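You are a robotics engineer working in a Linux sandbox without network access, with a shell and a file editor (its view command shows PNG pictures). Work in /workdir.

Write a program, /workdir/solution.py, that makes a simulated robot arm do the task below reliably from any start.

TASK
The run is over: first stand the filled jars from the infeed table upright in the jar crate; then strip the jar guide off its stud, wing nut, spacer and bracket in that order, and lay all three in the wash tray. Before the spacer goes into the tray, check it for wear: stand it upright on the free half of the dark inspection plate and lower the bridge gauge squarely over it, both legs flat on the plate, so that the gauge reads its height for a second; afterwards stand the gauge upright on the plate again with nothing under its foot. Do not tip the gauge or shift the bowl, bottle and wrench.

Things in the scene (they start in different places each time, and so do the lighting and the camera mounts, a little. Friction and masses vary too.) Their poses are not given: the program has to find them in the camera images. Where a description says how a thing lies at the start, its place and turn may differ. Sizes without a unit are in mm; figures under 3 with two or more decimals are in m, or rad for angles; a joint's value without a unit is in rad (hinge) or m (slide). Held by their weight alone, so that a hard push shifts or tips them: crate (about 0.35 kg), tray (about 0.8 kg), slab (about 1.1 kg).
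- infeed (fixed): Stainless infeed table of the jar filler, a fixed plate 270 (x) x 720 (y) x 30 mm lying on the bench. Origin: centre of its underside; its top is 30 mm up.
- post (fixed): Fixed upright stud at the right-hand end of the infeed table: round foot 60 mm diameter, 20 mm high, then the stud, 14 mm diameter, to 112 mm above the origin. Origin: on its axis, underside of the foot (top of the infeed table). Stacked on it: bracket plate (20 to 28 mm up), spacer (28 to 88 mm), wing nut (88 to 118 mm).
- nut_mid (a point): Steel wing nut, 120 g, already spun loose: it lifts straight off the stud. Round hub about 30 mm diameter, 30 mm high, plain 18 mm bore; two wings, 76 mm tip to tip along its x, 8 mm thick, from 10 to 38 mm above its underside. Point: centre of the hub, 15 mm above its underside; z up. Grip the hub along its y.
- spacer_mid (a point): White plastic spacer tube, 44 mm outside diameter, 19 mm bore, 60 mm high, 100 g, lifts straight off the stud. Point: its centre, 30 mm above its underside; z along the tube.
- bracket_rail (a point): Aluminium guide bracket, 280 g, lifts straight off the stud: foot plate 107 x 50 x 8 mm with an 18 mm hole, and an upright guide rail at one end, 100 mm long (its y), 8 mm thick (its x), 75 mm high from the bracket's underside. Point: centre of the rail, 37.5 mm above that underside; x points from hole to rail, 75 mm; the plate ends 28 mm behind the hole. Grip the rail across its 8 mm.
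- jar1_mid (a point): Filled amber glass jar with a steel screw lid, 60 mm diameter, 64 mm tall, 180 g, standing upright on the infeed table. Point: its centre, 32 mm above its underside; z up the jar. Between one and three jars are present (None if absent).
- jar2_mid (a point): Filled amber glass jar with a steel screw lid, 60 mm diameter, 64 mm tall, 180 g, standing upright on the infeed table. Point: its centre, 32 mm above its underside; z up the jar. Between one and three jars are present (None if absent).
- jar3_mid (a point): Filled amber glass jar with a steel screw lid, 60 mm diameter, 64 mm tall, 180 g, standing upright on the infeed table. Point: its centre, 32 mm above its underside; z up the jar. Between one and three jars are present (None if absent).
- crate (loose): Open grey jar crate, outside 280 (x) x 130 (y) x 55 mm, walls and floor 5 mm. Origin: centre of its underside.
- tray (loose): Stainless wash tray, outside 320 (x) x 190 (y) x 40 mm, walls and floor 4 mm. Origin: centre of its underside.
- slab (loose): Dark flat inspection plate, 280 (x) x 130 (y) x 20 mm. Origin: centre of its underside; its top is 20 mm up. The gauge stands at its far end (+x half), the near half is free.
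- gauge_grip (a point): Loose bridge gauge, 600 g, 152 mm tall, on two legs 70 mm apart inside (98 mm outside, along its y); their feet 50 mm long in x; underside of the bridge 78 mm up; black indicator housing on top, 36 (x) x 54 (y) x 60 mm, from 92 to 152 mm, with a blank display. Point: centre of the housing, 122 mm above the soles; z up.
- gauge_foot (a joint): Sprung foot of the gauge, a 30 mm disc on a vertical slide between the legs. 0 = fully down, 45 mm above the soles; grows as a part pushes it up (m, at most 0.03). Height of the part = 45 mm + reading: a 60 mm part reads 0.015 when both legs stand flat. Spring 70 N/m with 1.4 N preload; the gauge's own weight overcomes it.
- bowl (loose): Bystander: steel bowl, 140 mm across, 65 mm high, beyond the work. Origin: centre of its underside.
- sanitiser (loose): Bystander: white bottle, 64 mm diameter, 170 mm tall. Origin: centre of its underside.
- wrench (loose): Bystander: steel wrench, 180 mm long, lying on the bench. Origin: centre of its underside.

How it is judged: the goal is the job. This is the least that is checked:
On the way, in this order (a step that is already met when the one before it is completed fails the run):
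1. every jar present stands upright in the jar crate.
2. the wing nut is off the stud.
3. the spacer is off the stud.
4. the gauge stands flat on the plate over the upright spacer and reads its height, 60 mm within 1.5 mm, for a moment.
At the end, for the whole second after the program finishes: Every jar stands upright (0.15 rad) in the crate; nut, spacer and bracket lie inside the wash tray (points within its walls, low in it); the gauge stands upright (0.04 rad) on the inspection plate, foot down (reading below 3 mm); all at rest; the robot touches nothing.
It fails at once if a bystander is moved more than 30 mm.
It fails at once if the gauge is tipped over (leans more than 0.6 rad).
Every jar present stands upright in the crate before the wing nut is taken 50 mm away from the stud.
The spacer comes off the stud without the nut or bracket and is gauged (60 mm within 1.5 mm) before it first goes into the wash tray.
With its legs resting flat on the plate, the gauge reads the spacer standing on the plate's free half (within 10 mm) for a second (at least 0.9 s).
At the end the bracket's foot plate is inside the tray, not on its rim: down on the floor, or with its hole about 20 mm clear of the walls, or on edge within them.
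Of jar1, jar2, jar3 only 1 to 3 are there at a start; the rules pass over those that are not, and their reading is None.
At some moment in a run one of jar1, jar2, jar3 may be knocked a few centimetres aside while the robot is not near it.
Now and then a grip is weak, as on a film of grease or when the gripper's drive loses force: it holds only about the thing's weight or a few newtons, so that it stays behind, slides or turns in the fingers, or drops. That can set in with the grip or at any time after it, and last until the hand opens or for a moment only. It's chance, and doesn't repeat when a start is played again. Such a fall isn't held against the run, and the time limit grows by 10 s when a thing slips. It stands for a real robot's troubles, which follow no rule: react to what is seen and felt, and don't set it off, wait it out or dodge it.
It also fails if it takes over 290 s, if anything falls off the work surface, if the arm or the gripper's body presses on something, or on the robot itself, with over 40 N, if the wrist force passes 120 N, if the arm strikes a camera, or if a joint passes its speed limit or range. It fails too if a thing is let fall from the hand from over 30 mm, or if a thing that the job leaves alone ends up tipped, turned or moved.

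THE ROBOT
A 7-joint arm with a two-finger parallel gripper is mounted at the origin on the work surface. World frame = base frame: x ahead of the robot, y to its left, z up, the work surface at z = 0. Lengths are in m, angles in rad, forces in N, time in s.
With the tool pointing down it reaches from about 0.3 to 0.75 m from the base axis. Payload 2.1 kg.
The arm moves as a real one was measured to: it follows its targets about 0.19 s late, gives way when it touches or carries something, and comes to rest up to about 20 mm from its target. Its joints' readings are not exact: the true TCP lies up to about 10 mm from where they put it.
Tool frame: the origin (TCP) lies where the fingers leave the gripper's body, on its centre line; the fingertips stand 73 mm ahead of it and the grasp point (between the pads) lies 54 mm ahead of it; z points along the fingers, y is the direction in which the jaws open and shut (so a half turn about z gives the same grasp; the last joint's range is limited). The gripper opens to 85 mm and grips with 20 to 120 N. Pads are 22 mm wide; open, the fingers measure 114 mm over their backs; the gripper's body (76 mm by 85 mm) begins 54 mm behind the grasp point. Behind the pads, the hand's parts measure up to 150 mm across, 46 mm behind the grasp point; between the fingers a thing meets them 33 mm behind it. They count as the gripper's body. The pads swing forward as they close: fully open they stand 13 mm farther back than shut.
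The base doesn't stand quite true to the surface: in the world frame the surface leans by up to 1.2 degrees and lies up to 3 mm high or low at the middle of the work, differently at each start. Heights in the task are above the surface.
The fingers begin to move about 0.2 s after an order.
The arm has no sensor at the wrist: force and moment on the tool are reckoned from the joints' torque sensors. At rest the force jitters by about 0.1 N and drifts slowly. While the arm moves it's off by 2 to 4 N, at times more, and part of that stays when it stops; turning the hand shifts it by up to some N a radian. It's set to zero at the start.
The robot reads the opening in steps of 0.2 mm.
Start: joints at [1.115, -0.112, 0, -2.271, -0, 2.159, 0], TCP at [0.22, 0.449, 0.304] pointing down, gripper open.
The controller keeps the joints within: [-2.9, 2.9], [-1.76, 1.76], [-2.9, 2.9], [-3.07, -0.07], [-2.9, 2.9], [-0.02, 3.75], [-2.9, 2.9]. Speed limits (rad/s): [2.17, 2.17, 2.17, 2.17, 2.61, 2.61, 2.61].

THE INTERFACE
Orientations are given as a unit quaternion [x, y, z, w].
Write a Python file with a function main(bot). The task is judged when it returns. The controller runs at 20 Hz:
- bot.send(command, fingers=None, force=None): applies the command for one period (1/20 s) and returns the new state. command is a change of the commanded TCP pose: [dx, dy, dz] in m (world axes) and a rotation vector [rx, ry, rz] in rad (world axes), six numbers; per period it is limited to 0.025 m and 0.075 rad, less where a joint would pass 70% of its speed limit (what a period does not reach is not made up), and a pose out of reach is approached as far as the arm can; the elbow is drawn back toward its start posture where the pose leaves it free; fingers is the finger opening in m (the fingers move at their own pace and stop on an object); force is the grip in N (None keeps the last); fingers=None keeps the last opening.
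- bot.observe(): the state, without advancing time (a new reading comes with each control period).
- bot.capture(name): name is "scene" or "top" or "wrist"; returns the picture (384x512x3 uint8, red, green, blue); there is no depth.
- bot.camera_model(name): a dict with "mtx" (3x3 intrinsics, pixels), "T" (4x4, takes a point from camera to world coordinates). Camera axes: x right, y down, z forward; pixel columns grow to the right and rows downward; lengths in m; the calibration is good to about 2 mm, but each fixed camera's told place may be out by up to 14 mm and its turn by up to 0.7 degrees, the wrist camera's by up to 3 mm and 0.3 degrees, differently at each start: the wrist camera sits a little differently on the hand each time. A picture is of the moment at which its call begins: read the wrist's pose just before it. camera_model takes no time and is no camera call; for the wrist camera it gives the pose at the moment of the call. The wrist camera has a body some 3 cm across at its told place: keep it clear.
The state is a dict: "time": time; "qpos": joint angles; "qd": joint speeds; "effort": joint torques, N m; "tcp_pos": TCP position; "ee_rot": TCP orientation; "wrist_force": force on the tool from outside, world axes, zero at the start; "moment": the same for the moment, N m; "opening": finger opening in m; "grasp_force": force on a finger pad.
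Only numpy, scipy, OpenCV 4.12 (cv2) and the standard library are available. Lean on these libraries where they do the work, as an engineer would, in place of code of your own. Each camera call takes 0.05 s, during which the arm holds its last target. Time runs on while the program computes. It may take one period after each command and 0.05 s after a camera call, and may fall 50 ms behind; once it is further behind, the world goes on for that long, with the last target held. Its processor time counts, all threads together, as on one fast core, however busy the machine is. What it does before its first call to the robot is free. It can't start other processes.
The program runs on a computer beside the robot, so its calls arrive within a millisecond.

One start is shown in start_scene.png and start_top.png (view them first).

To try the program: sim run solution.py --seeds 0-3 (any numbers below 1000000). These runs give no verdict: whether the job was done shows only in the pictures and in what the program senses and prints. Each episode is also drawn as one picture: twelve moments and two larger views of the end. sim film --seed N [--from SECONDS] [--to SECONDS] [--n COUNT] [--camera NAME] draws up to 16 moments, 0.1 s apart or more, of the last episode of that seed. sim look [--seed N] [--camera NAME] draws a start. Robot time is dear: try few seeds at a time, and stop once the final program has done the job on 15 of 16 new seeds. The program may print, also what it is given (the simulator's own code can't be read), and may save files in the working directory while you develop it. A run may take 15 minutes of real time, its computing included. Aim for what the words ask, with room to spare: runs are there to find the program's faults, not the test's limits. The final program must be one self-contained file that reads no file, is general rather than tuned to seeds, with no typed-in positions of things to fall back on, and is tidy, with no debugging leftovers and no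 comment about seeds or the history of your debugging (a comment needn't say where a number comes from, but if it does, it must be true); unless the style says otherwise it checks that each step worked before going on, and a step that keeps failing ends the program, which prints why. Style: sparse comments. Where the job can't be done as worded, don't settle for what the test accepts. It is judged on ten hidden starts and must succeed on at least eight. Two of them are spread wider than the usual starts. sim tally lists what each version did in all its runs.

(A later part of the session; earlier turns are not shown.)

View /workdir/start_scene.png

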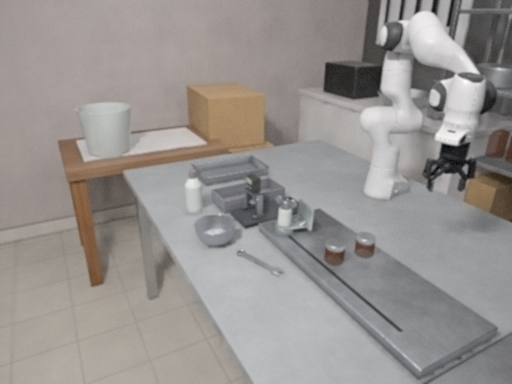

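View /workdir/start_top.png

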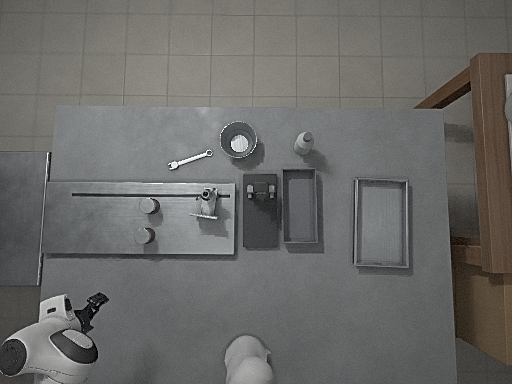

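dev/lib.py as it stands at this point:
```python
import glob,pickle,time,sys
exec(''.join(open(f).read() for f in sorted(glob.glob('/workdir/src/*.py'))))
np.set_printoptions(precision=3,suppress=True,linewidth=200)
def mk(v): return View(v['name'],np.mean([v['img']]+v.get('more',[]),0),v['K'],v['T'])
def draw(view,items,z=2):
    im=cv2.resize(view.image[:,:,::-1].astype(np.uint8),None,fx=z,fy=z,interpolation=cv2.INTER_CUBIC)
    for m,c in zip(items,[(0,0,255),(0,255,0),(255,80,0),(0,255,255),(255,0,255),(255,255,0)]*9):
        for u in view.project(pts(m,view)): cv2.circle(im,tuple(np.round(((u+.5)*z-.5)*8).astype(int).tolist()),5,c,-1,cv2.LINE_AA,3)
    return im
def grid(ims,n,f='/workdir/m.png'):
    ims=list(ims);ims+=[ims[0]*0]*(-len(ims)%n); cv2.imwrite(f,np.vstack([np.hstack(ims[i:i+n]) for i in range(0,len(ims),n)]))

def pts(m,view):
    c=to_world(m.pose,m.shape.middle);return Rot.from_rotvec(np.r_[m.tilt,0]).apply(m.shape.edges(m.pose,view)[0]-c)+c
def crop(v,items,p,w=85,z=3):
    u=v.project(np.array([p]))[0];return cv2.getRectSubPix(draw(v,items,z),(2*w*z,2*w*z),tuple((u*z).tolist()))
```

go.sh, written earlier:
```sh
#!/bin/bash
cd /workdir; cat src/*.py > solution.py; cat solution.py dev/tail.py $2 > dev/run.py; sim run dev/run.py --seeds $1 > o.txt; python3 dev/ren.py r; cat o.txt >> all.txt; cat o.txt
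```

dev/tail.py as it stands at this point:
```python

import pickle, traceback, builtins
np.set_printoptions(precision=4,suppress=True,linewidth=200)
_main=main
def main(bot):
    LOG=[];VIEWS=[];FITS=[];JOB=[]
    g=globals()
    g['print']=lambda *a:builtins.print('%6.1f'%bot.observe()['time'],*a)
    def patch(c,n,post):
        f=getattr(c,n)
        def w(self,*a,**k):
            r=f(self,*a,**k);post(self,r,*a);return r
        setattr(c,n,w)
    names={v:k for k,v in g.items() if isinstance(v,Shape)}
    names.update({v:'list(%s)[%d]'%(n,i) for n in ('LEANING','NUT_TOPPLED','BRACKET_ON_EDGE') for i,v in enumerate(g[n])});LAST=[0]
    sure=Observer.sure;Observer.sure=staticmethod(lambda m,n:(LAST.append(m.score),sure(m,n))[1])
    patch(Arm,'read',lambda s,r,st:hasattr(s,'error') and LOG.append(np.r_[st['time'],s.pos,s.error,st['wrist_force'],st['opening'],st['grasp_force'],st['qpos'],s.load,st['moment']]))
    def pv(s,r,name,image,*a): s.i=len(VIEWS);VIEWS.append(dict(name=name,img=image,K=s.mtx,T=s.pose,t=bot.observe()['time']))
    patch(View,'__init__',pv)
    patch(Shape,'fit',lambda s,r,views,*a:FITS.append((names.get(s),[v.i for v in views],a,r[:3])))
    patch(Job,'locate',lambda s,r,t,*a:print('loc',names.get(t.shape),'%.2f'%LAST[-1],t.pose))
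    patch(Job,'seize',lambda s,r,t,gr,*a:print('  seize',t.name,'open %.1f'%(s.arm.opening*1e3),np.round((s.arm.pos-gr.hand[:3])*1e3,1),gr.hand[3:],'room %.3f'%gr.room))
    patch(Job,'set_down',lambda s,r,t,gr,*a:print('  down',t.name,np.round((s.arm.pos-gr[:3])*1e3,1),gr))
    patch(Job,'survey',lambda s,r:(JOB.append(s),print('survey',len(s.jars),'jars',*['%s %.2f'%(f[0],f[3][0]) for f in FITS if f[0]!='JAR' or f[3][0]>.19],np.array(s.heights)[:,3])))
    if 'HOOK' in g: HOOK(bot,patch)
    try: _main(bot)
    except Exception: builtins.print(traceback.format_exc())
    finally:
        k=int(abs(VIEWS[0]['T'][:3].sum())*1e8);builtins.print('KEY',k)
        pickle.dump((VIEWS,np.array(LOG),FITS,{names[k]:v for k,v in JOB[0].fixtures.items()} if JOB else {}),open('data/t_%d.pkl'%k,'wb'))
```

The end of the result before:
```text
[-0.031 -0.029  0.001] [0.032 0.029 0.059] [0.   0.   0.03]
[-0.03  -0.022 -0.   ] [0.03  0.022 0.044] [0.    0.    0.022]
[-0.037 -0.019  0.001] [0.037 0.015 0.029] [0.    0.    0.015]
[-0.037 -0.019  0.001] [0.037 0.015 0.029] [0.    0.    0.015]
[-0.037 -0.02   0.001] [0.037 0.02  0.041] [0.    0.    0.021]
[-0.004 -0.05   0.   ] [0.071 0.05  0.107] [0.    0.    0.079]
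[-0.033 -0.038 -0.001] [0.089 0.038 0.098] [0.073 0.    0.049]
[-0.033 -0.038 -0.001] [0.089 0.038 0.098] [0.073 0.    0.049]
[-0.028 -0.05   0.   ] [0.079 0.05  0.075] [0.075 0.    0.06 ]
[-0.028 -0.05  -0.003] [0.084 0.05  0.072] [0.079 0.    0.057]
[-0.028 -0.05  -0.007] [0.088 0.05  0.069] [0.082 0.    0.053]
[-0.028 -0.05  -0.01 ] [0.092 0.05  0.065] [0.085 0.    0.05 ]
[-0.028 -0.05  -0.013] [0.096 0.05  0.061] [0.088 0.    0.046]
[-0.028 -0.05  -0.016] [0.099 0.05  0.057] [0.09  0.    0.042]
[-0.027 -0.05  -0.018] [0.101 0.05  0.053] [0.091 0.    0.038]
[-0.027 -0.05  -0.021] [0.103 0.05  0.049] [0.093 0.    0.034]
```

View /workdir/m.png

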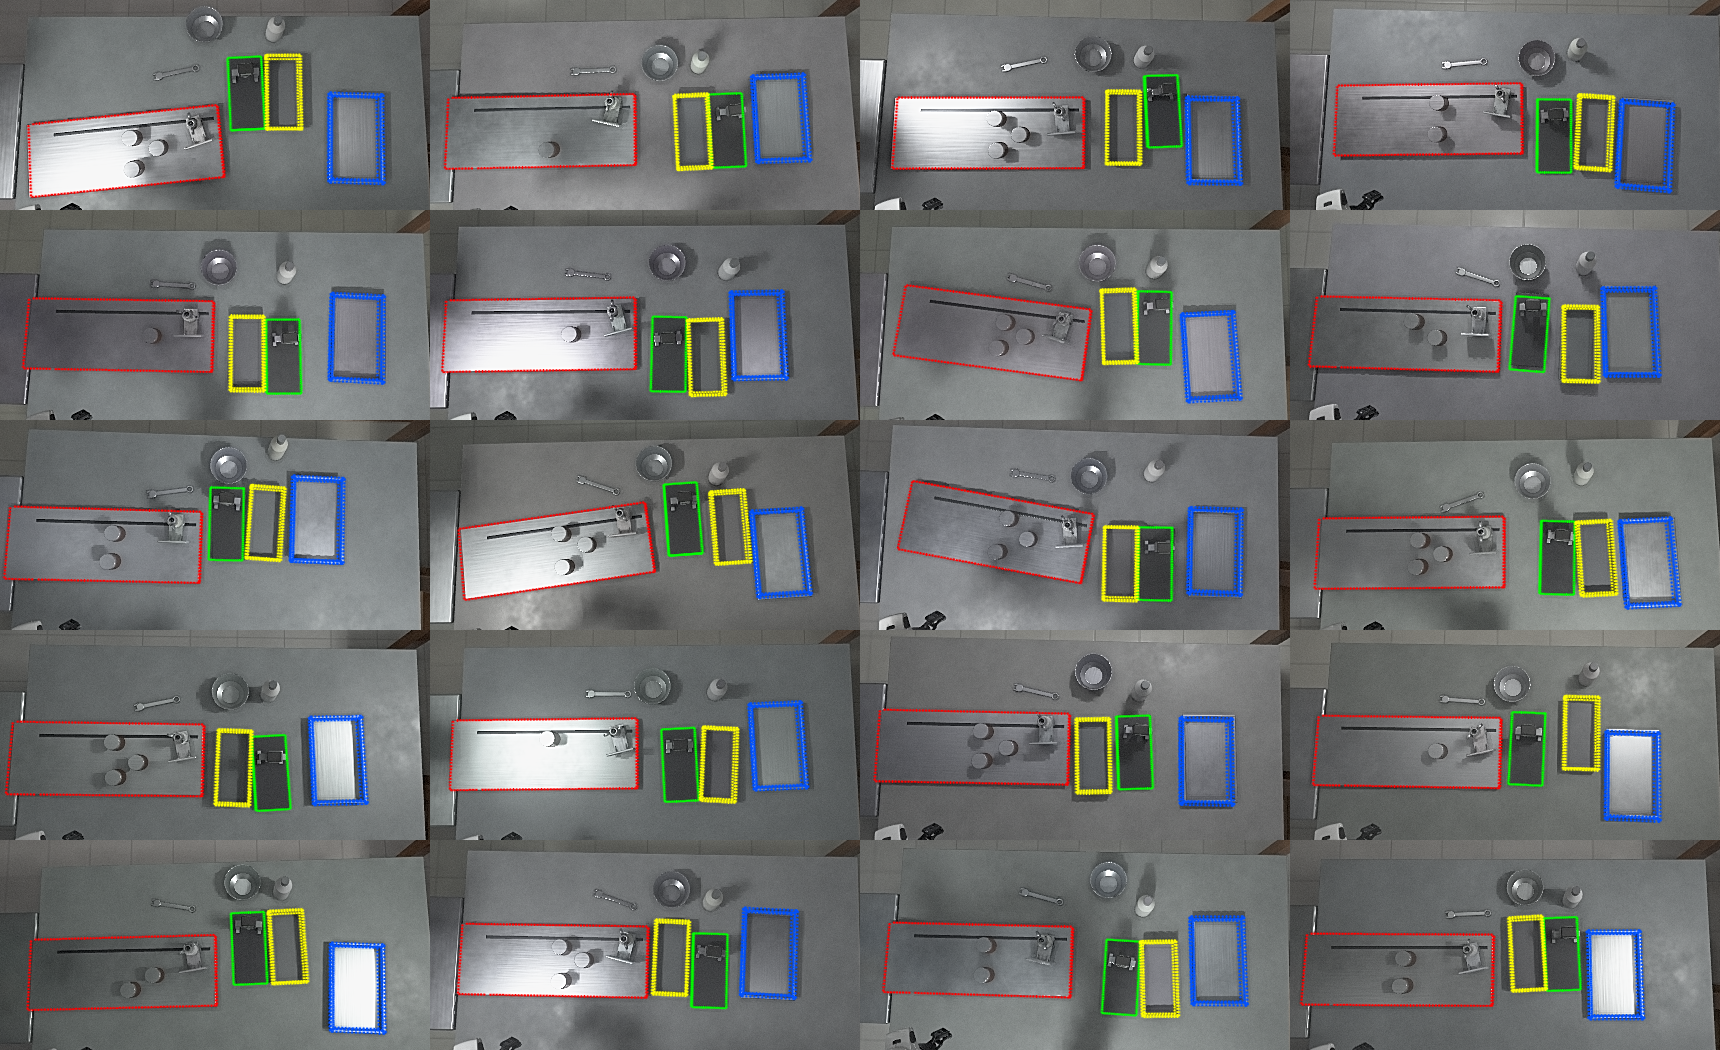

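```bash
cd /workdir; time ./go.sh 0-3
```

```text
seed 0: stopped at 203.66 s: the program stopped with an error, or used up its computing time (203.66 s, 7.21 s of it while the program computed)
  peaks (forces smoothed over 0.04 s; joint_speed as a share of its limit): {'wrist_N': 12.42, 'joint_speed': 0.72}
  printed:
    Traceback (most recent call last):
      File "/workdir/dev/run.py", line 1011, in main
        pickle.dump((VIEWS,np.array(LOG),FITS,{names[k]:v for k,v in JOB[0].fixtures.items()} if JOB else {}),open('data/t_%d.pkl'%k,'wb'))
        ~~~~~~~~~~~^^^^^^^^^^^^^^^^^^^^^^^^^^^^^^^^^^^^^^^^^^^^^^^^^^^^^^^^^^^^^^^^^^^^^^^^^^^^^^^^^^^^^^^^^^^^^^^^^^^^^^^^^^^^^^^^^^^^^^^^
    AttributeError: Can't get local object 'Observer.match.<locals>.floor'
      19.7 survey 3 jars INFEED 0.36 JAR 0.57 JAR 0.55 JAR 0.19 JAR 0.54 JAR 0.56 JAR 0.52 JAR 0.21 JAR 0.25 JAR 0.23 JAR 0.19 JAR 0.21 STACK 0.35 STACK 0.16 STACK 0.20 STACK 0.13 STACK 0.25 STACK 0.33 NUT 0.31 BRACKET 0.46 SLAB 0.57 GAUGE 0.51 CRATE 0.45 TRAY 0.55 [0.0055 0.0026 0.0055 0.0024]
      23.6 loc JAR 0.50 [0.4393 0.2298 0.0352 0.0021]
      27.5   seize jar open 59.0 [ 0.6 -0.1  1.5] [-1.0974  0.      0.    ] room 0.020
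      35.9   down jar [-0.7  0.  -1.2] [ 0.7061 -0.2327  0.1049 -0.0011  0.      0.    ]
      39.6 loc JAR 0.53 [ 0.7055 -0.2332  0.0081  1.0933]
      43.6 loc JAR 0.49 [ 0.3653  0.3166  0.0361 -0.0484]
      46.7   seize jar open 59.0 [ 1.2 -0.3  2. ] [-0.2055  0.      0.    ] room 0.020
      55.2   down jar [ 0.1 -0.2 -2. ] [ 0.6301 -0.2326  0.1049 -0.0011  0.      0.    ]
      59.0 loc JAR 0.60 [ 0.5656 -0.2224  0.0065  0.1522]
      61.1 loc JAR 0.55 [ 0.5667 -0.223   0.007   0.1445]
      65.8   seize jar open 58.8 [ 0.3 -0.   1.5] [-0.9551  0.      0.    ] room 0.009
      71.1   down jar [-0.5 -0.2  0. ] [ 0.6301 -0.2326  0.1049 -0.0011  0.      0.    ]
      74.7 loc JAR 0.56 [ 0.6313 -0.2334  0.0072  1.0881]
      78.6 loc JAR 0.49 [0.4756 0.3264 0.0362 0.0021]
      81.7   seize jar open 59.0 [ 0.6 -0.   1.8] [-0.155  0.     0.   ] room 0.020
      89.8   down jar [-0.1 -0.1 -2.9] [ 0.5541 -0.2325  0.1048 -0.0011  0.      0.    ]
      93.5 loc JAR 0.53 [ 0.5545 -0.2328  0.0071  0.1472]
      95.6 loc JAR 0.52 [ 0.7055 -0.2332  0.0079  1.4255]
      97.7 loc JAR 0.56 [ 0.6314 -0.2333  0.0073  1.0254]
     100.7 loc NUT 0.33 [0.5224 0.0998 0.1252 0.2163]
     103.3   seize wing nut open 28.0 [0.4 0.1 0.7] [0.2163 0.     0.    ] room 0.020
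     111.4   down wing nut [-0.4  0.3 -0.6] [ 0.5287 -0.4623  0.0861 -0.0375  0.      0.    ]
     115.3 loc NUT 0.48 [ 0.5289 -0.4623  0.006  -0.0365]
     118.7 loc SPACER 0.39 [0.523  0.1001 0.0697 0.1537]
     121.5   seize spacer open 43.1 [-0.2 -0.6  0.2] [-0.3175  0.      0.    ] room 0.002
     128.7   down spacer [ 0.1 -0.1 -0.5] [ 0.5783 -0.0939  0.1183  0.0354  0.      0.    ]
     132.2 loc SPACER 0.72 [ 0.5813 -0.0933  0.025   0.3784]
     134.6 loc GAUGE 0.47 [ 0.7072 -0.0872  0.0235  0.065 ]
     137.1   seize gauge open 53.1 [-0.1 -0.   0.3] [0.065 0.    0.   ] room 0.020
     142.7   down gauge [ 0.1 -0.  -0.4] [ 0.5813 -0.0933  0.2074  0.0354  0.      0.    ]
     146.1 loc GAUGE 0.44 [ 0.5817 -0.0933  0.024   0.0322]
     148.6   seize gauge open 53.1 [ 0.1 -0.4  0.7] [0.0322 0.     0.    ] room 0.020
     154.5   down gauge [ 0.1 -0.4  1.6] [ 0.7133 -0.0891  0.208   0.0354  0.      0.    ]
     158.0 loc GAUGE 0.49 [ 0.7145 -0.0892  0.0238  0.0463]
     160.7 loc SPACER 0.72 [ 0.5813 -0.0933  0.0251  0.2535]
     162.4 loc SPACER 0.72 [ 0.5813 -0.0933  0.0251  0.1088]
     165.4   seize spacer open 42.7 [-0.  -0.5  1.5] [-0.2053  0.      0.    ] room 0.020
     172.9   down spacer [0.3 0.2 1.4] [ 0.506  -0.5335  0.1009 -0.0375  0.      0.    ]
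     176.5 loc SPACER 0.59 [ 0.5072 -0.5334  0.0047  0.3797]
     180.5 loc list(LEANING)[6] 0.52 [ 0.5248  0.1012  0.0565 -2.8422]
     185.8   seize bracket open 7.1 [-1.  -0.5  0.9] [-1.2714  0.      0.42  ] room 0.020
     198.6   down bracket [ 0.9 -0.1 -0.7] [ 0.3554 -0.4958  0.1179 -1.6083  0.      0.    ]
     203.7 loc BRACKET 0.57 [ 0.4345 -0.4974  0.0063 -3.1759]
     203.7 job done
    KEY 132541699
seed 1: stopped at 140.57 s: the program stopped with an error, or used up its computing time (140.57 s, 6.62 s of it while the program computed)
  peaks (forces smoothed over 0.04 s; joint_speed as a share of its limit): {'wrist_N': 7.7, 'joint_speed': 0.7}
  printed:
    Traceback (most recent call last):
      File "/workdir/dev/run.py", line 1011, in main
        pickle.dump((VIEWS,np.array(LOG),FITS,{names[k]:v for k,v in JOB[0].fixtures.items()} if JOB else {}),open('data/t_%d.pkl'%k,'wb'))
        ~~~~~~~~~~~^^^^^^^^^^^^^^^^^^^^^^^^^^^^^^^^^^^^^^^^^^^^^^^^^^^^^^^^^^^^^^^^^^^^^^^^^^^^^^^^^^^^^^^^^^^^^^^^^^^^^^^^^^^^^^^^^^^^^^^^
    AttributeError: Can't get local object 'Observer.match.<locals>.floor'
      20.1 survey 1 jars INFEED 0.43 JAR 0.59 JAR 0.58 JAR 0.19 JAR 0.22 JAR 0.24 STACK 0.44 STACK 0.19 STACK 0.14 STACK 0.18 STACK 0.09 STACK 0.34 NUT 0.32 BRACKET 0.45 CRATE 0.38 SLAB 0.40 GAUGE 0.50 TRAY 0.56 [ 0.0036 -0.0031  0.0007  0.0055]
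      23.9 loc JAR 0.54 [0.4441 0.3894 0.0291 0.015 ]
      27.0   seize jar open 58.8 [ 0.6 -0.1  1.2] [-0.1421  0.      0.    ] room 0.020
      33.7   down jar [ 0.7 -0.3 -0.4] [ 0.4153 -0.1471  0.1014  0.0162  0.      0.    ]
      37.3 loc JAR 0.53 [ 0.4159 -0.1501  0.0047  0.1612]
      39.9 loc NUT 0.35 [ 0.609   0.1508  0.1215 -0.2995]
      42.4   seize wing nut open 28.0 [0.7 1.  1. ] [-0.2995  0.      0.    ] room 0.020
      50.5   down wing nut [0.1 0.3 2.6] [ 0.5829 -0.4555  0.086  -0.0026  0.      0.    ]
      54.2 loc NUT 0.47 [ 0.5833 -0.458   0.0069 -0.0038]
      57.6 loc SPACER 0.44 [ 0.6092  0.1511  0.0683 -0.0283]
      60.6   seize spacer open 42.1 [-0.1  0.3  0.3] [-0.4995  0.      0.    ] room 0.002
      68.3   down spacer [-0.2 -0.2  2.4] [ 0.4338 -0.2779  0.115  -0.017   0.      0.    ]
      72.0 loc SPACER 0.71 [ 0.4369 -0.2805  0.0235  0.3614]
      74.3 loc GAUGE 0.50 [ 0.5665 -0.2882  0.0226  0.0862]
      76.7   seize gauge open 53.1 [ 0.1 -0.1  0.5] [0.0862 0.     0.    ] room 0.020
      82.2   down gauge [-0.3 -0.5  3.2] [ 0.4369 -0.2805  0.2054 -0.017   0.      0.    ]
      85.7 loc GAUGE 0.49 [ 0.4383 -0.2839  0.0229 -0.0123]
      88.1   seize gauge open 53.1 [-0.   0.2  0.5] [-0.0123  0.      0.    ] room 0.020
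      94.1   down gauge [ 0.5 -0.4 -2.2] [ 0.5687 -0.2802  0.2081 -0.017   0.      0.    ]
      97.5 loc GAUGE 0.50 [ 0.5696 -0.2829  0.0221 -0.0127]
      99.6 loc SPACER 0.72 [ 0.4368 -0.2805  0.0235  0.2591]
     101.3 loc SPACER 0.71 [ 0.4368 -0.2805  0.0235  0.1564]
     104.8   seize spacer open 43.3 [-0.1 -0.6  1.2] [-0.3149  0.      0.    ] room 0.020
     110.8   down spacer [0.1 0.2 2.3] [ 0.5307 -0.5194  0.1007 -0.0026  0.      0.    ]
     114.3 loc SPACER 0.57 [ 0.5314 -0.522   0.0065  0.6352]
     119.0 loc list(LEANING)[7] 0.49 [0.6114 0.1507 0.0536 2.9135]
     124.5   seize bracket open 7.1 [-0.8  0.  -0.9] [ 1.3427  0.     -0.49  ] room 0.020
     135.5   down bracket [-1.2 -1.7  3.2] [ 0.4989 -0.4553  0.1172 -1.5734  0.      0.    ]
     140.6 loc BRACKET 0.53 [ 0.4252 -0.4608  0.008   0.0035]
     140.6 job done
    KEY 129140619
seed 2: stopped at 203.55 s: the program stopped with an error, or used up its computing time (203.55 s, 8.9 s of it while the program computed)
  peaks (forces smoothed over 0.04 s; joint_speed as a share of its limit): {'wrist_N': 20.25, 'joint_speed': 0.7}
  printed:
    Traceback (most recent call last):
      File "/workdir/dev/run.py", line 1011, in main
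        pickle.dump((VIEWS,np.array(LOG),FITS,{names[k]:v for k,v in JOB[0].fixtures.items()} if JOB else {}),open('data/t_%d.pkl'%k,'wb'))
        ~~~~~~~~~~~^^^^^^^^^^^^^^^^^^^^^^^^^^^^^^^^^^^^^^^^^^^^^^^^^^^^^^^^^^^^^^^^^^^^^^^^^^^^^^^^^^^^^^^^^^^^^^^^^^^^^^^^^^^^^^^^^^^^^^^^
    AttributeError: Can't get local object 'Observer.match.<locals>.floor'
      19.6 survey 3 jars INFEED 0.42 JAR 0.53 JAR 0.51 JAR 0.54 JAR 0.53 JAR 0.56 JAR 0.25 JAR 0.22 JAR 0.19 STACK 0.38 STACK 0.19 STACK 0.11 STACK 0.14 STACK 0.15 STACK 0.28 NUT 0.33 BRACKET 0.38 CRATE 0.45 SLAB 0.40 GAUGE 0.49 TRAY 0.56 [-0.0016 -0.     -0.0066 -0.0036]
      23.6 loc JAR 0.48 [ 0.4788  0.2279  0.0311 -0.0037]
      26.7   seize jar open 59.0 [ 0.9 -0.7  2. ] [-0.1607  0.      0.    ] room 0.020
      34.5   down jar [-0.4  0.1 -0.1] [ 0.5805 -0.1516  0.0982  0.0087  0.      0.    ]
      38.1 loc JAR 0.52 [ 0.581  -0.1516  0.0023  0.1734]
      41.4 loc JAR 0.47 [0.421  0.3076 0.0312 0.1934]
      44.4   seize jar open 59.0 [ 1.  -0.4  1.9] [-0.2779  0.      0.    ] room 0.020
      50.8   down jar [ 0.4  0.6 -1.7] [ 0.5045 -0.1523  0.0986  0.0087  0.      0.    ]
      54.5 loc JAR 0.51 [ 0.5058 -0.1514  0.0024  0.4903]
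      57.6 loc JAR 0.50 [ 0.5364  0.3177  0.0319 -0.0057]
      60.7   seize jar open 59.0 [ 0.7 -0.1  2.3] [-0.1628  0.      0.    ] room 0.020
      65.6   down jar [ 1.5  0.9 58. ] [ 0.4285 -0.1529  0.099   0.0087  0.      0.    ]
      65.6 the place for the jar is taken
      72.5   down jar [0.6 0.4 1.6] [ 0.5368  0.3174  0.1293 -0.1642 -0.0016 -0.0011]
      77.0 loc JAR 0.51 [ 0.5809 -0.1511  0.0025  0.1493]
      79.0 loc JAR 0.50 [ 0.484  -0.1239  0.0023  0.5066]
      85.4 loc JAR 0.50 [ 0.5391  0.318   0.0321 -0.0168]
      88.3   seize jar open 59.0 [ 0.6 -0.1  1.9] [-0.1739  0.      0.    ] room 0.020
      94.4   down jar [-0.2 -0.3 -3.6] [ 0.4205 -0.153   0.099   0.0087  0.      0.    ]
      98.1 loc JAR 0.54 [ 0.4217 -0.153   0.002   0.1731]
     100.1 loc JAR 0.52 [ 0.5807 -0.1514  0.0025  0.0156]
     102.2 loc JAR 0.51 [ 0.4839 -0.1239  0.0023  0.5871]
     104.5 loc NUT 0.33 [0.5594 0.0779 0.1193 0.5546]
     107.4   seize wing nut open 28.2 [0.3 0.1 0.5] [0.5546 0.     0.    ] room 0.020
     114.7   down wing nut [-0.6  0.1 -0.7] [ 0.5347 -0.4649  0.0787 -0.0042  0.      0.    ]
     118.5 loc NUT 0.46 [ 0.535  -0.4644 -0.0007  0.0005]
     121.9 loc SPACER 0.35 [ 0.5605  0.0787  0.0646 -0.1528]
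     124.9   seize spacer open 42.3 [-0.2 -0.6  0.2] [-0.467  0.     0.   ] room 0.002
     133.1   down spacer [ 0.4  0.7 -2.6] [ 0.5128 -0.3122  0.1106  0.0169  0.      0.    ]
     136.7 loc SPACER 0.73 [ 0.5158 -0.3101  0.0174  0.1449]
     139.1 loc GAUGE 0.47 [ 0.6429 -0.3023  0.0168  0.1024]
     141.5   seize gauge open 53.1 [-0.   0.1  0.4] [0.1024 0.     0.    ] room 0.020
     147.3   down gauge [-0.  -0.5 -1.4] [ 0.5158 -0.3101  0.2014  0.0169  0.      0.    ]
     150.8 loc GAUGE 0.43 [ 0.5161 -0.3104  0.0163  0.0208]
     153.2   seize gauge open 53.1 [-0.4 -0.4  0.5] [0.0208 0.     0.    ] room 0.020
     159.0   down gauge [0.1 0.1 2.6] [ 0.6478 -0.3099  0.1996  0.0169  0.      0.    ]
     162.5 loc GAUGE 0.46 [ 0.6495 -0.3088  0.0168  0.0185]
     164.7 loc SPACER 0.73 [ 0.5158 -0.3101  0.0175 -0.0955]
     166.4 loc SPACER 0.72 [ 0.5158 -0.3101  0.0174 -0.2514]
     169.5   seize spacer open 43.7 [ 0.2 -0.3  1.8] [-0.2514  0.      0.    ] room 0.020
     175.4   down spacer [0.3 0.  1.8] [ 0.5144 -0.5368  0.0934 -0.0042  0.      0.    ]
     178.9 loc SPACER 0.68 [ 0.5154 -0.536  -0.0013 -0.1211]
     183.3 loc list(LEANING)[6] 0.45 [ 0.5625  0.0784  0.0498 -3.0533]
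     188.8   seize bracket open 6.7 [-5.  -2.9 10.7] [-1.4825  0.      0.42  ] room 0.020
     198.5   down bracket [ 2.3 -0.6  7.3] [ 0.3625 -0.5042  0.1114 -1.575   0.      0.    ]
     203.6 loc BRACKET 0.57 [ 0.443  -0.5037 -0.0007 -3.1496]
     203.6 job done
    KEY 128706944
seed 3: stopped at 46.66 s: the arm or the gripper's body pressed on something with over 40 N (gripper body on jar1_c0) (46.66 s, 4.7 s of it while the program computed)
  peaks (forces smoothed over 0.04 s; joint_speed as a share of its limit): {'wrist_N': 11.22, 'joint_speed': 0.54}
  printed:
    Traceback (most recent call last):
      File "/workdir/dev/run.py", line 1007, in main
        try: _main(bot)
             ~~~~~^^^^^
      File "/workdir/dev/run.py", line 978, in main
        Job(bot).run()
        ~~~~~~~~~~~~^^
      File "/workdir/dev/run.py", line 969, in run
        self.crate_jars()
        ~~~~~~~~~~~~~~~^^
      File "/workdir/dev/run.py", line 935, in crate_jars
        self.deliver(jar, CRATE, self.slot(jar))
        ~~~~~~~~~~~~^^^^^^^^^^^^^^^^^^^^^^^^^^^^
      File "/workdir/dev/run.py", line 914, in deliver
        self.carry(thing, fixture, wish)
        ~~~~~~~~~~^^^^^^^^^^^^^^^^^^^^^^
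      File "/workdir/dev/run.py", line 893, in carry
        self.transfer(thing, held, grasp, swing, self.route(thing, held, start, goal), goal, .25)
        ~~~~~~~~~~~~~^^^^^^^^^^^^^^^^^^^^^^^^^^^^^^^^^^^^^^^^^^^^^^^^^^^^^^^^^^^^^^^^^^^^^^^^^^^^
      File "/workdir/dev/run.py", line 861, in transfer
        self.seize(thing, grasp)
        ~~~~~~~~~~^^^^^^^^^^^^^^
      File "/workdir/dev/run.py", line 993, in w
        r=f(self,*a,**k);post(self,r,*a);return r
      File "/workdir/dev/run.py", line 812, in seize
        arm.jaws(0)
        ~~~~~~~~^^^
      File "/workdir/dev/run.py", line 183, in jaws
        self.wait(.1)
        ~~~~~~~~~^^^^
      File "/workdir/dev/run.py", line 142, in wait
        self.step()
        ~~~~~~~~~^^
      File "/workdir/dev/run.py", line 136, in step
        self.read(self.bot.send(command, fingers=self.fingers, force=self.grip))
                  ~~~~~~~~~~~~~^^^^^^^^^^^^^^^^^^^^^^^^^^^^^^^^^^^^^^^^^^^^^^^^
    Over: ended
    
    During handling of the above exception, another exception occurred:
    
    Traceback (most recent call last):
      File "/workdir/dev/run.py", line 1011, in main
        pickle.dump((VIEWS,np.array(LOG),FITS,{names[k]:v for k,v in JOB[0].fixtures.items()} if JOB else {}),open('data/t_%d.pkl'%k,'wb'))
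        ~~~~~~~~~~~^^^^^^^^^^^^^^^^^^^^^^^^^^^^^^^^^^^^^^^^^^^^^^^^^^^^^^^^^^^^^^^^^^^^^^^^^^^^^^^^^^^^^^^^^^^^^^^^^^^^^^^^^^^^^^^^^^^^^^^^
    AttributeError: Can't get local object 'Observer.match.<locals>.floor'
      20.1 survey 2 jars INFEED 0.45 JAR 0.52 JAR 0.53 JAR 0.58 JAR 0.42 JAR 0.22 JAR 0.20 STACK 0.42 STACK 0.20 STACK 0.15 STACK 0.16 STACK 0.13 STACK 0.22 NUT 0.21 BRACKET 0.32 SLAB 0.45 GAUGE 0.43 CRATE 0.44 TRAY 0.54 [-0.0202 -0.0079 -0.003  -0.0028]
      24.0 loc JAR 0.38 [0.4564 0.3081 0.0136 0.2531]
      27.0   seize jar open 59.0 [ 0.6 -0.1  1.5] [-0.2181  0.      0.    ] room 0.020
      35.4   down jar [ -0.    0.6 -11.1] [ 0.4669 -0.2803  0.0946 -0.0356  0.      0.    ]
      39.1 loc JAR 0.62 [ 0.4514 -0.2471 -0.002   0.4505]
      42.7 loc JAR 0.36 [0.5732 0.3071 0.0099 0.002 ]
    KEY 130711072
seed 0 drawn, picture: /workdir/pics/film_37_0.png
seed 1 drawn, picture: /workdir/pics/film_37_1.png
seed 2 drawn, picture: /workdir/pics/film_37_2.png
seed 3 drawn, picture: /workdir/pics/film_37_3.png
4 run

real	4m50.147s
user	0m0.071s
sys	0m0.038s
```

```bash
cd /workdir; sed -i 's/for v in views\],a,r/for v in views],a[:4],r/' dev/tail.py; sim film --seed 2 --from 186.5 --to 192 --n 12 --camera wrist; cp $(ls -t pics/part_* | head -1) f.png; printf '\nJob.run=lambda s:s.survey()\n' > dev/only_survey.py; ./go.sh 3-14 dev/only_survey.py | grep -E "^seed.*:.*s\b|survey|stopped" | grep -v drawn | sed 's/JAR 0.[12][0-9] //g'; for s in $(seq 3 14); do cp data/r$s.pkl data/sv$s.pkl; done
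```

View /workdir/f.png

View /workdir/pics/film_37_1.png

```text
picture: /workdir/pics/part_2_2.png
seed 3: ran (21.13 s, 4.48 s of it while the program computed)
      19.8 survey 2 jars INFEED 0.45 JAR 0.53 JAR 0.53 JAR 0.59 JAR 0.41 STACK 0.43 STACK 0.20 STACK 0.15 STACK 0.15 STACK 0.13 STACK 0.30 NUT 0.34 BRACKET 0.39 SLAB 0.52 GAUGE 0.43 CRATE 0.45 TRAY 0.54 [ 0.0005 -0.0073 -0.003  -0.0028]
seed 4: ran (21.49 s, 4.49 s of it while the program computed)
      20.2 survey 1 jars INFEED 0.41 JAR 0.53 JAR 0.48 STACK 0.44 STACK 0.17 STACK 0.13 STACK 0.23 STACK 0.09 STACK 0.34 NUT 0.31 BRACKET 0.40 CRATE 0.49 SLAB 0.62 GAUGE 0.53 TRAY 0.47 [0.002  0.004  0.0025 0.0065]
seed 5: ran (21.15 s, 4.4 s of it while the program computed)
      19.9 survey 1 jars INFEED 0.42 JAR 0.48 STACK 0.41 STACK 0.26 STACK 0.18 STACK 0.16 STACK 0.14 STACK 0.32 NUT 0.31 BRACKET 0.42 SLAB 0.55 GAUGE 0.50 CRATE 0.47 TRAY 0.55 [ 0.0029 -0.0034 -0.0021 -0.0044]
seed 6: ran (21.14 s, 4.39 s of it while the program computed)
      19.8 survey 3 jars INFEED 0.39 JAR 0.55 JAR 0.55 JAR 0.59 JAR 0.62 JAR 0.54 JAR 0.56 STACK 0.45 STACK 0.22 STACK 0.18 STACK 0.23 STACK 0.11 STACK 0.33 NUT 0.29 BRACKET 0.46 CRATE 0.39 SLAB 0.47 GAUGE 0.52 TRAY 0.48 [0.0071 0.001  0.0022 0.0085]
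seed 7: ran (20.88 s, 4.53 s of it while the program computed)
      19.6 survey 2 jars INFEED 0.44 JAR 0.41 JAR 0.52 JAR 0.45 JAR 0.53 STACK 0.49 STACK 0.19 STACK 0.21 STACK 0.25 STACK 0.18 STACK 0.31 NUT 0.31 BRACKET 0.32 SLAB 0.52 GAUGE 0.51 CRATE 0.39 TRAY 0.56 [ 0.0071 -0.0009  0.001  -0.0004]
seed 8: ran (21.02 s, 4.47 s of it while the program computed)
      19.7 survey 2 jars INFEED 0.46 JAR 0.52 JAR 0.46 JAR 0.56 JAR 0.60 STACK 0.46 STACK 0.17 STACK 0.15 STACK 0.17 STACK 0.14 STACK 0.32 NUT 0.31 BRACKET 0.42 SLAB 0.39 GAUGE 0.51 CRATE 0.43 TRAY 0.55 [-0.0059 -0.0145 -0.0002  0.0042]
seed 9: ran (21.0 s, 4.3 s of it while the program computed)
      19.7 survey 3 jars INFEED 0.37 JAR 0.56 JAR 0.53 JAR 0.61 JAR 0.56 JAR 0.52 STACK 0.46 STACK 0.17 STACK 0.16 STACK 0.14 STACK 0.10 STACK 0.30 NUT 0.30 BRACKET 0.38 SLAB 0.51 GAUGE 0.49 CRATE 0.48 TRAY 0.51 [-0.0006 -0.0012  0.0057  0.0084]
seed 10: ran (21.37 s, 4.42 s of it while the program computed)
      20.1 survey 3 jars INFEED 0.39 JAR 0.56 JAR 0.58 JAR 0.57 JAR 0.55 JAR 0.55 JAR 0.60 STACK 0.42 STACK 0.15 STACK 0.17 STACK 0.13 STACK 0.18 STACK 0.27 NUT 0.27 BRACKET 0.46 CRATE 0.38 SLAB 0.55 GAUGE 0.53 TRAY 0.50 [-0.0049 -0.0031 -0.001   0.002 ]
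seed 11: ran (20.82 s, 4.07 s of it while the program computed)
      19.5 survey 3 jars INFEED 0.46 JAR 0.60 JAR 0.53 JAR 0.54 JAR 0.49 JAR 0.56 JAR 0.57 STACK 0.47 STACK 0.16 STACK 0.16 STACK 0.11 STACK 0.13 STACK 0.34 NUT 0.31 BRACKET 0.39 SLAB 0.36 GAUGE 0.51 CRATE 0.41 TRAY 0.49 [-0.0032  0.01   -0.0055  0.0015]
seed 12: ran (20.89 s, 4.39 s of it while the program computed)
      19.6 survey 3 jars INFEED 0.42 JAR 0.55 JAR 0.58 JAR 0.55 JAR 0.62 JAR 0.63 STACK 0.44 STACK 0.18 STACK 0.16 STACK 0.22 STACK 0.14 STACK 0.30 NUT 0.33 BRACKET 0.38 CRATE 0.43 SLAB 0.45 GAUGE 0.46 TRAY 0.46 [0.0024 0.0011 0.0011 0.0099]
seed 13: ran (20.79 s, 4.39 s of it while the program computed)
      19.5 survey 1 jars INFEED 0.42 JAR 0.55 JAR 0.53 STACK 0.49 STACK 0.17 STACK 0.12 STACK 0.12 STACK 0.11 STACK 0.33 NUT 0.30 BRACKET 0.35 SLAB 0.57 GAUGE 0.49 CRATE 0.46 TRAY 0.56 [ 0.0041 -0.      0.0039  0.0039]
seed 14: ran (21.23 s, 4.58 s of it while the program computed)
      19.9 survey 3 jars INFEED 0.43 JAR 0.54 JAR 0.46 JAR 0.69 JAR 0.49 JAR 0.48 JAR 0.50 STACK 0.46 STACK 0.31 STACK 0.17 STACK 0.15 STACK 0.14 STACK 0.29 NUT 0.33 BRACKET 0.28 CRATE 0.47 SLAB 0.43 GAUGE 0.48 TRAY 0.57 [0.0004 0.0014 0.0014 0.0067]
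```

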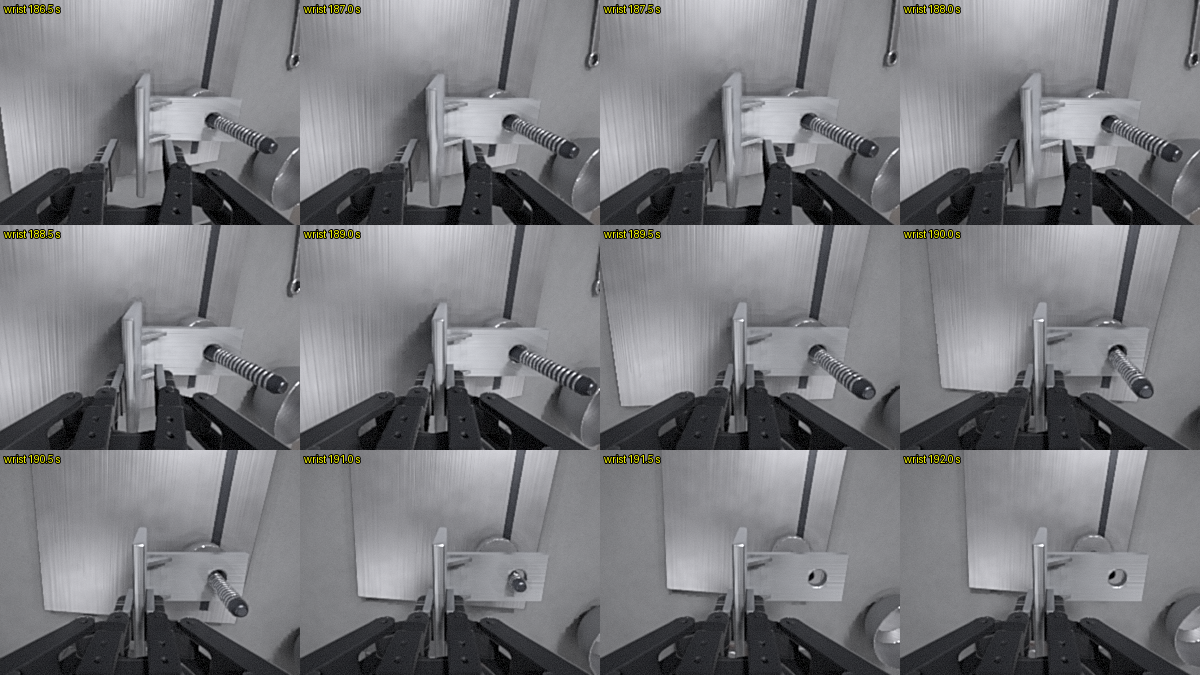

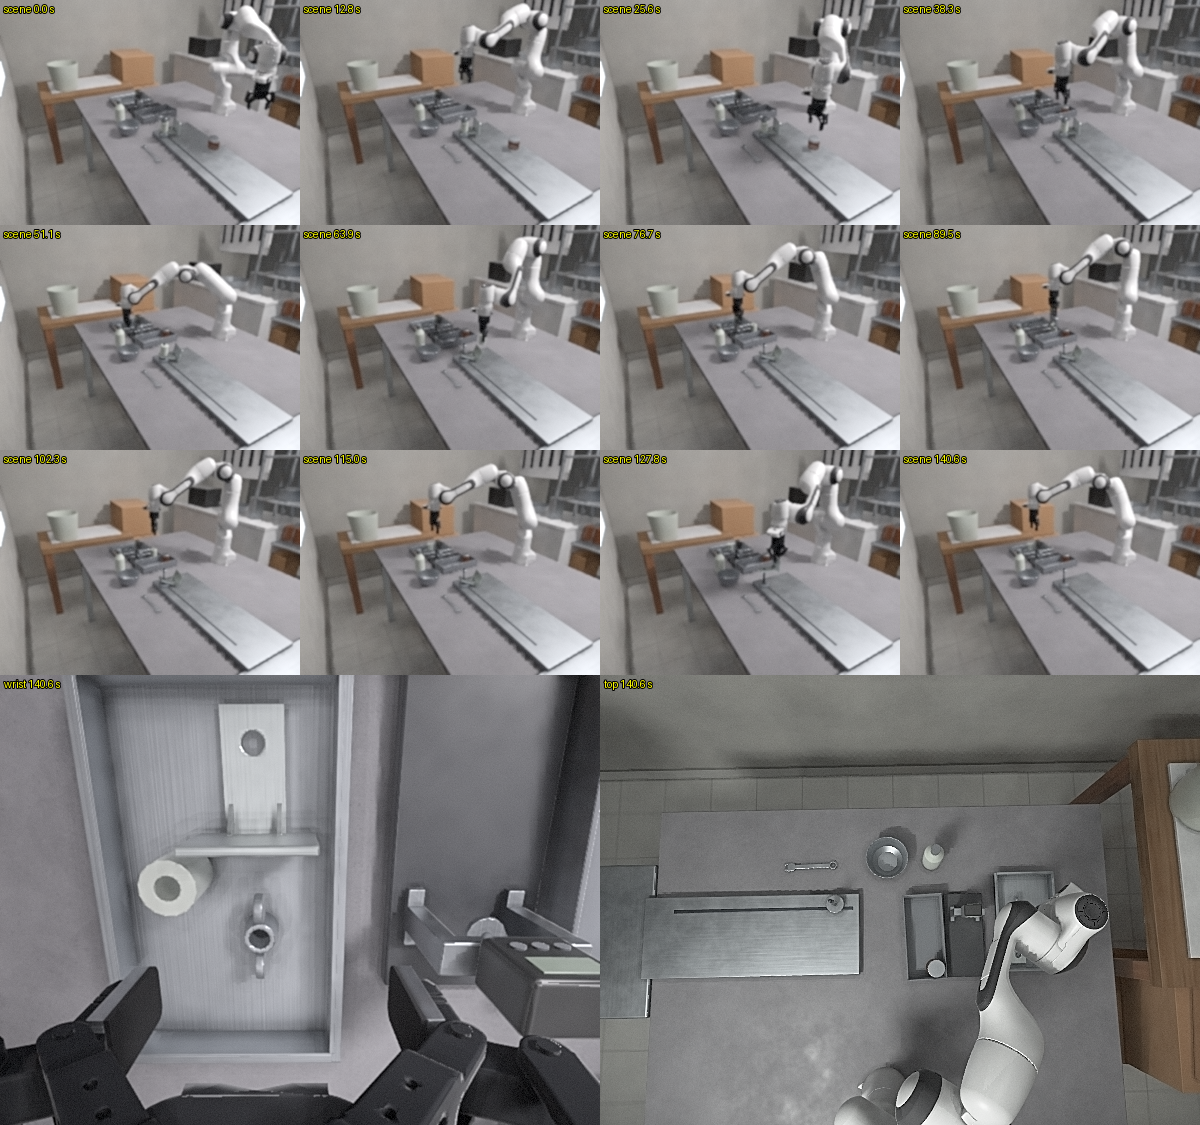

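```bash
cd /workdir; cat > dev/t12.py <<'E'
from lib import *
from multiprocessing import Pool
def job(s):
    V,L,F,X=pickle.load(open(f'data/sv{s}.pkl','rb'));W=[mk(v) for v in V];o='%2d '%s
    for n in ('INFEED','CRATE','TRAY','SLAB'):
        f=[f for f in F if f[0]==n][0];sh=eval(n);p=f[3][1];own=[W[i] for i in f[1]]
        vs=[v for v in W[1:] if v in own or sample(v.valid,v.project(to_world(p,sh.skin))).mean()>(.3 if n=='INFEED' else .6)]
        g=p.copy();g[2]=0
        m=sh.fit(vs,g,.012,.02,.012)
        o+='| %s %5.1f -> %5.1f n%d %.2f t%3.0f %3.0f d%3.0f'%(n[0],p[2]*1e3,m.pose[2]*1e3,len(vs),m.score,*m.tilt*1e3,apart(p,m.pose)*1e3)
    f=[f for f in F if f[0]=='STACK'];o+=' | stack %.1f %.1f'%(f[0][3][1][2]*1e3-30,f[-1][3][1][2]*1e3-30)
    f=[f for f in F if f[0]=='GAUGE'][0];o+=' g %.1f'%(GAUGE.fit([W[i] for i in f[1]],f[3][1],.01,.05,.015).pose[2]*1e3-20)
    return o
print('\n'.join(Pool(4).map(job,range(3,15))))
E
OMP_NUM_THREADS=1 python3 dev/t12.py
```

```text
 3 | I  -0.7 ->  -0.7 n4 0.45 t  5 -10 d  0| C  -3.0 ->  -4.2 n5 0.44 t -3 -12 d  0| T  -2.8 ->  -3.1 n3 0.49 t -4 -20 d  0| S  -7.3 ->  -7.3 n6 0.38 t -6 -22 d  1 | stack -4.5 0.5 g -4.4
 4 | I  -0.0 ->  -0.4 n6 0.37 t  3  10 d  1| C   4.0 ->   3.4 n4 0.44 t  3   2 d  0| T   6.5 ->   6.5 n2 0.47 t -4   2 d  0| S   2.5 ->   2.2 n5 0.59 t -8   5 d  0 | stack -8.4 2.0 g 1.7
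 5 | I   6.3 ->   6.1 n5 0.37 t 21  -7 d  0| C  -2.1 ->  -3.5 n5 0.45 t 12 -11 d  0| T  -4.4 ->  -4.6 n3 0.55 t  8  -3 d  0| S  -3.4 ->  -3.2 n5 0.48 t -0  -5 d  0 | stack 5.4 2.9 g -3.8
 6 | I   6.4 ->   6.1 n7 0.34 t  5   6 d  0| C   1.0 ->   5.2 n5 0.37 t -0  20 d  2| T   8.5 ->   8.5 n2 0.48 t  0   7 d  0| S   2.2 ->   2.5 n5 0.47 t  1  -1 d  0 | stack -2.0 7.1 g 4.2
 7 | I   9.4 ->   9.4 n6 0.37 t 21  -9 d  0| C   1.0 ->  -0.7 n6 0.37 t  6 -13 d  0| T  -0.4 ->  -0.5 n3 0.55 t 12 -11 d  0| S  -0.9 ->   0.6 n7 0.43 t 34  -4 d  2 | stack -2.5 7.1 g 2.0
 8 | I   0.1 ->   0.1 n4 0.46 t  2   7 d  0| C  -0.2 ->   2.7 n6 0.44 t  1  -1 d  5| T   4.2 ->   4.2 n3 0.54 t -7   0 d  0| S -14.5 ->   0.8 n8 0.33 t  9   4 d 14 | stack -8.1 -5.9 g 0.2
 9 | I  -3.0 ->  -3.1 n4 0.37 t -3  18 d  0| C   5.7 ->   4.5 n5 0.42 t -8   3 d  0| T   8.4 ->   8.4 n2 0.51 t -4  10 d  0| S  -1.2 ->   1.3 n7 0.42 t-15  15 d  1 | stack -7.8 -0.6 g 0.5
10 | I   3.5 ->   3.6 n6 0.34 t 11  12 d  0| C  -3.1 ->   0.2 n4 0.41 t  5  21 d  2| T   2.0 ->   1.9 n3 0.46 t  1   6 d  0| S  -1.0 ->  -0.1 n6 0.44 t -9  10 d  1 | stack -4.0 -4.9 g -0.1
11 | I  -7.7 ->  -7.6 n5 0.42 t  2  -7 d  1| C  -5.5 ->  -3.4 n6 0.36 t  5   9 d  1| T   1.5 ->   0.9 n3 0.49 t -9 -12 d  1| S  10.0 ->  -5.2 n4 0.48 t-19  -6 d  3 | stack -17.8 -3.2 g -3.2
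12 | I  -2.8 ->  -3.1 n7 0.35 t -3  -7 d  0| C   1.1 ->   0.6 n4 0.39 t -3  -1 d  0| T   9.9 ->   9.8 n2 0.46 t -2 -10 d  0| S   1.1 ->   2.4 n6 0.45 t  7  -4 d  1 | stack -9.4 2.4 g 0.3
13 | I   3.1 ->   3.1 n4 0.42 t 16  10 d  0| C   3.9 ->   3.5 n5 0.42 t  8   1 d  0| T   3.9 ->   3.6 n3 0.51 t  1  10 d  0| S  -0.0 ->   1.1 n4 0.54 t -4   5 d  1 | stack -2.1 4.1 g 1.4
14 | I  -4.3 ->  -4.2 n5 0.41 t -9   3 d  1| C   1.4 ->   0.3 n5 0.43 t -5  -9 d  0| T   6.7 ->   6.7 n2 0.57 t -7  -8 d  0| S   1.4 ->   1.2 n6 0.36 t -1   5 d  0 | stack -14.3 0.4 g 1.2
```

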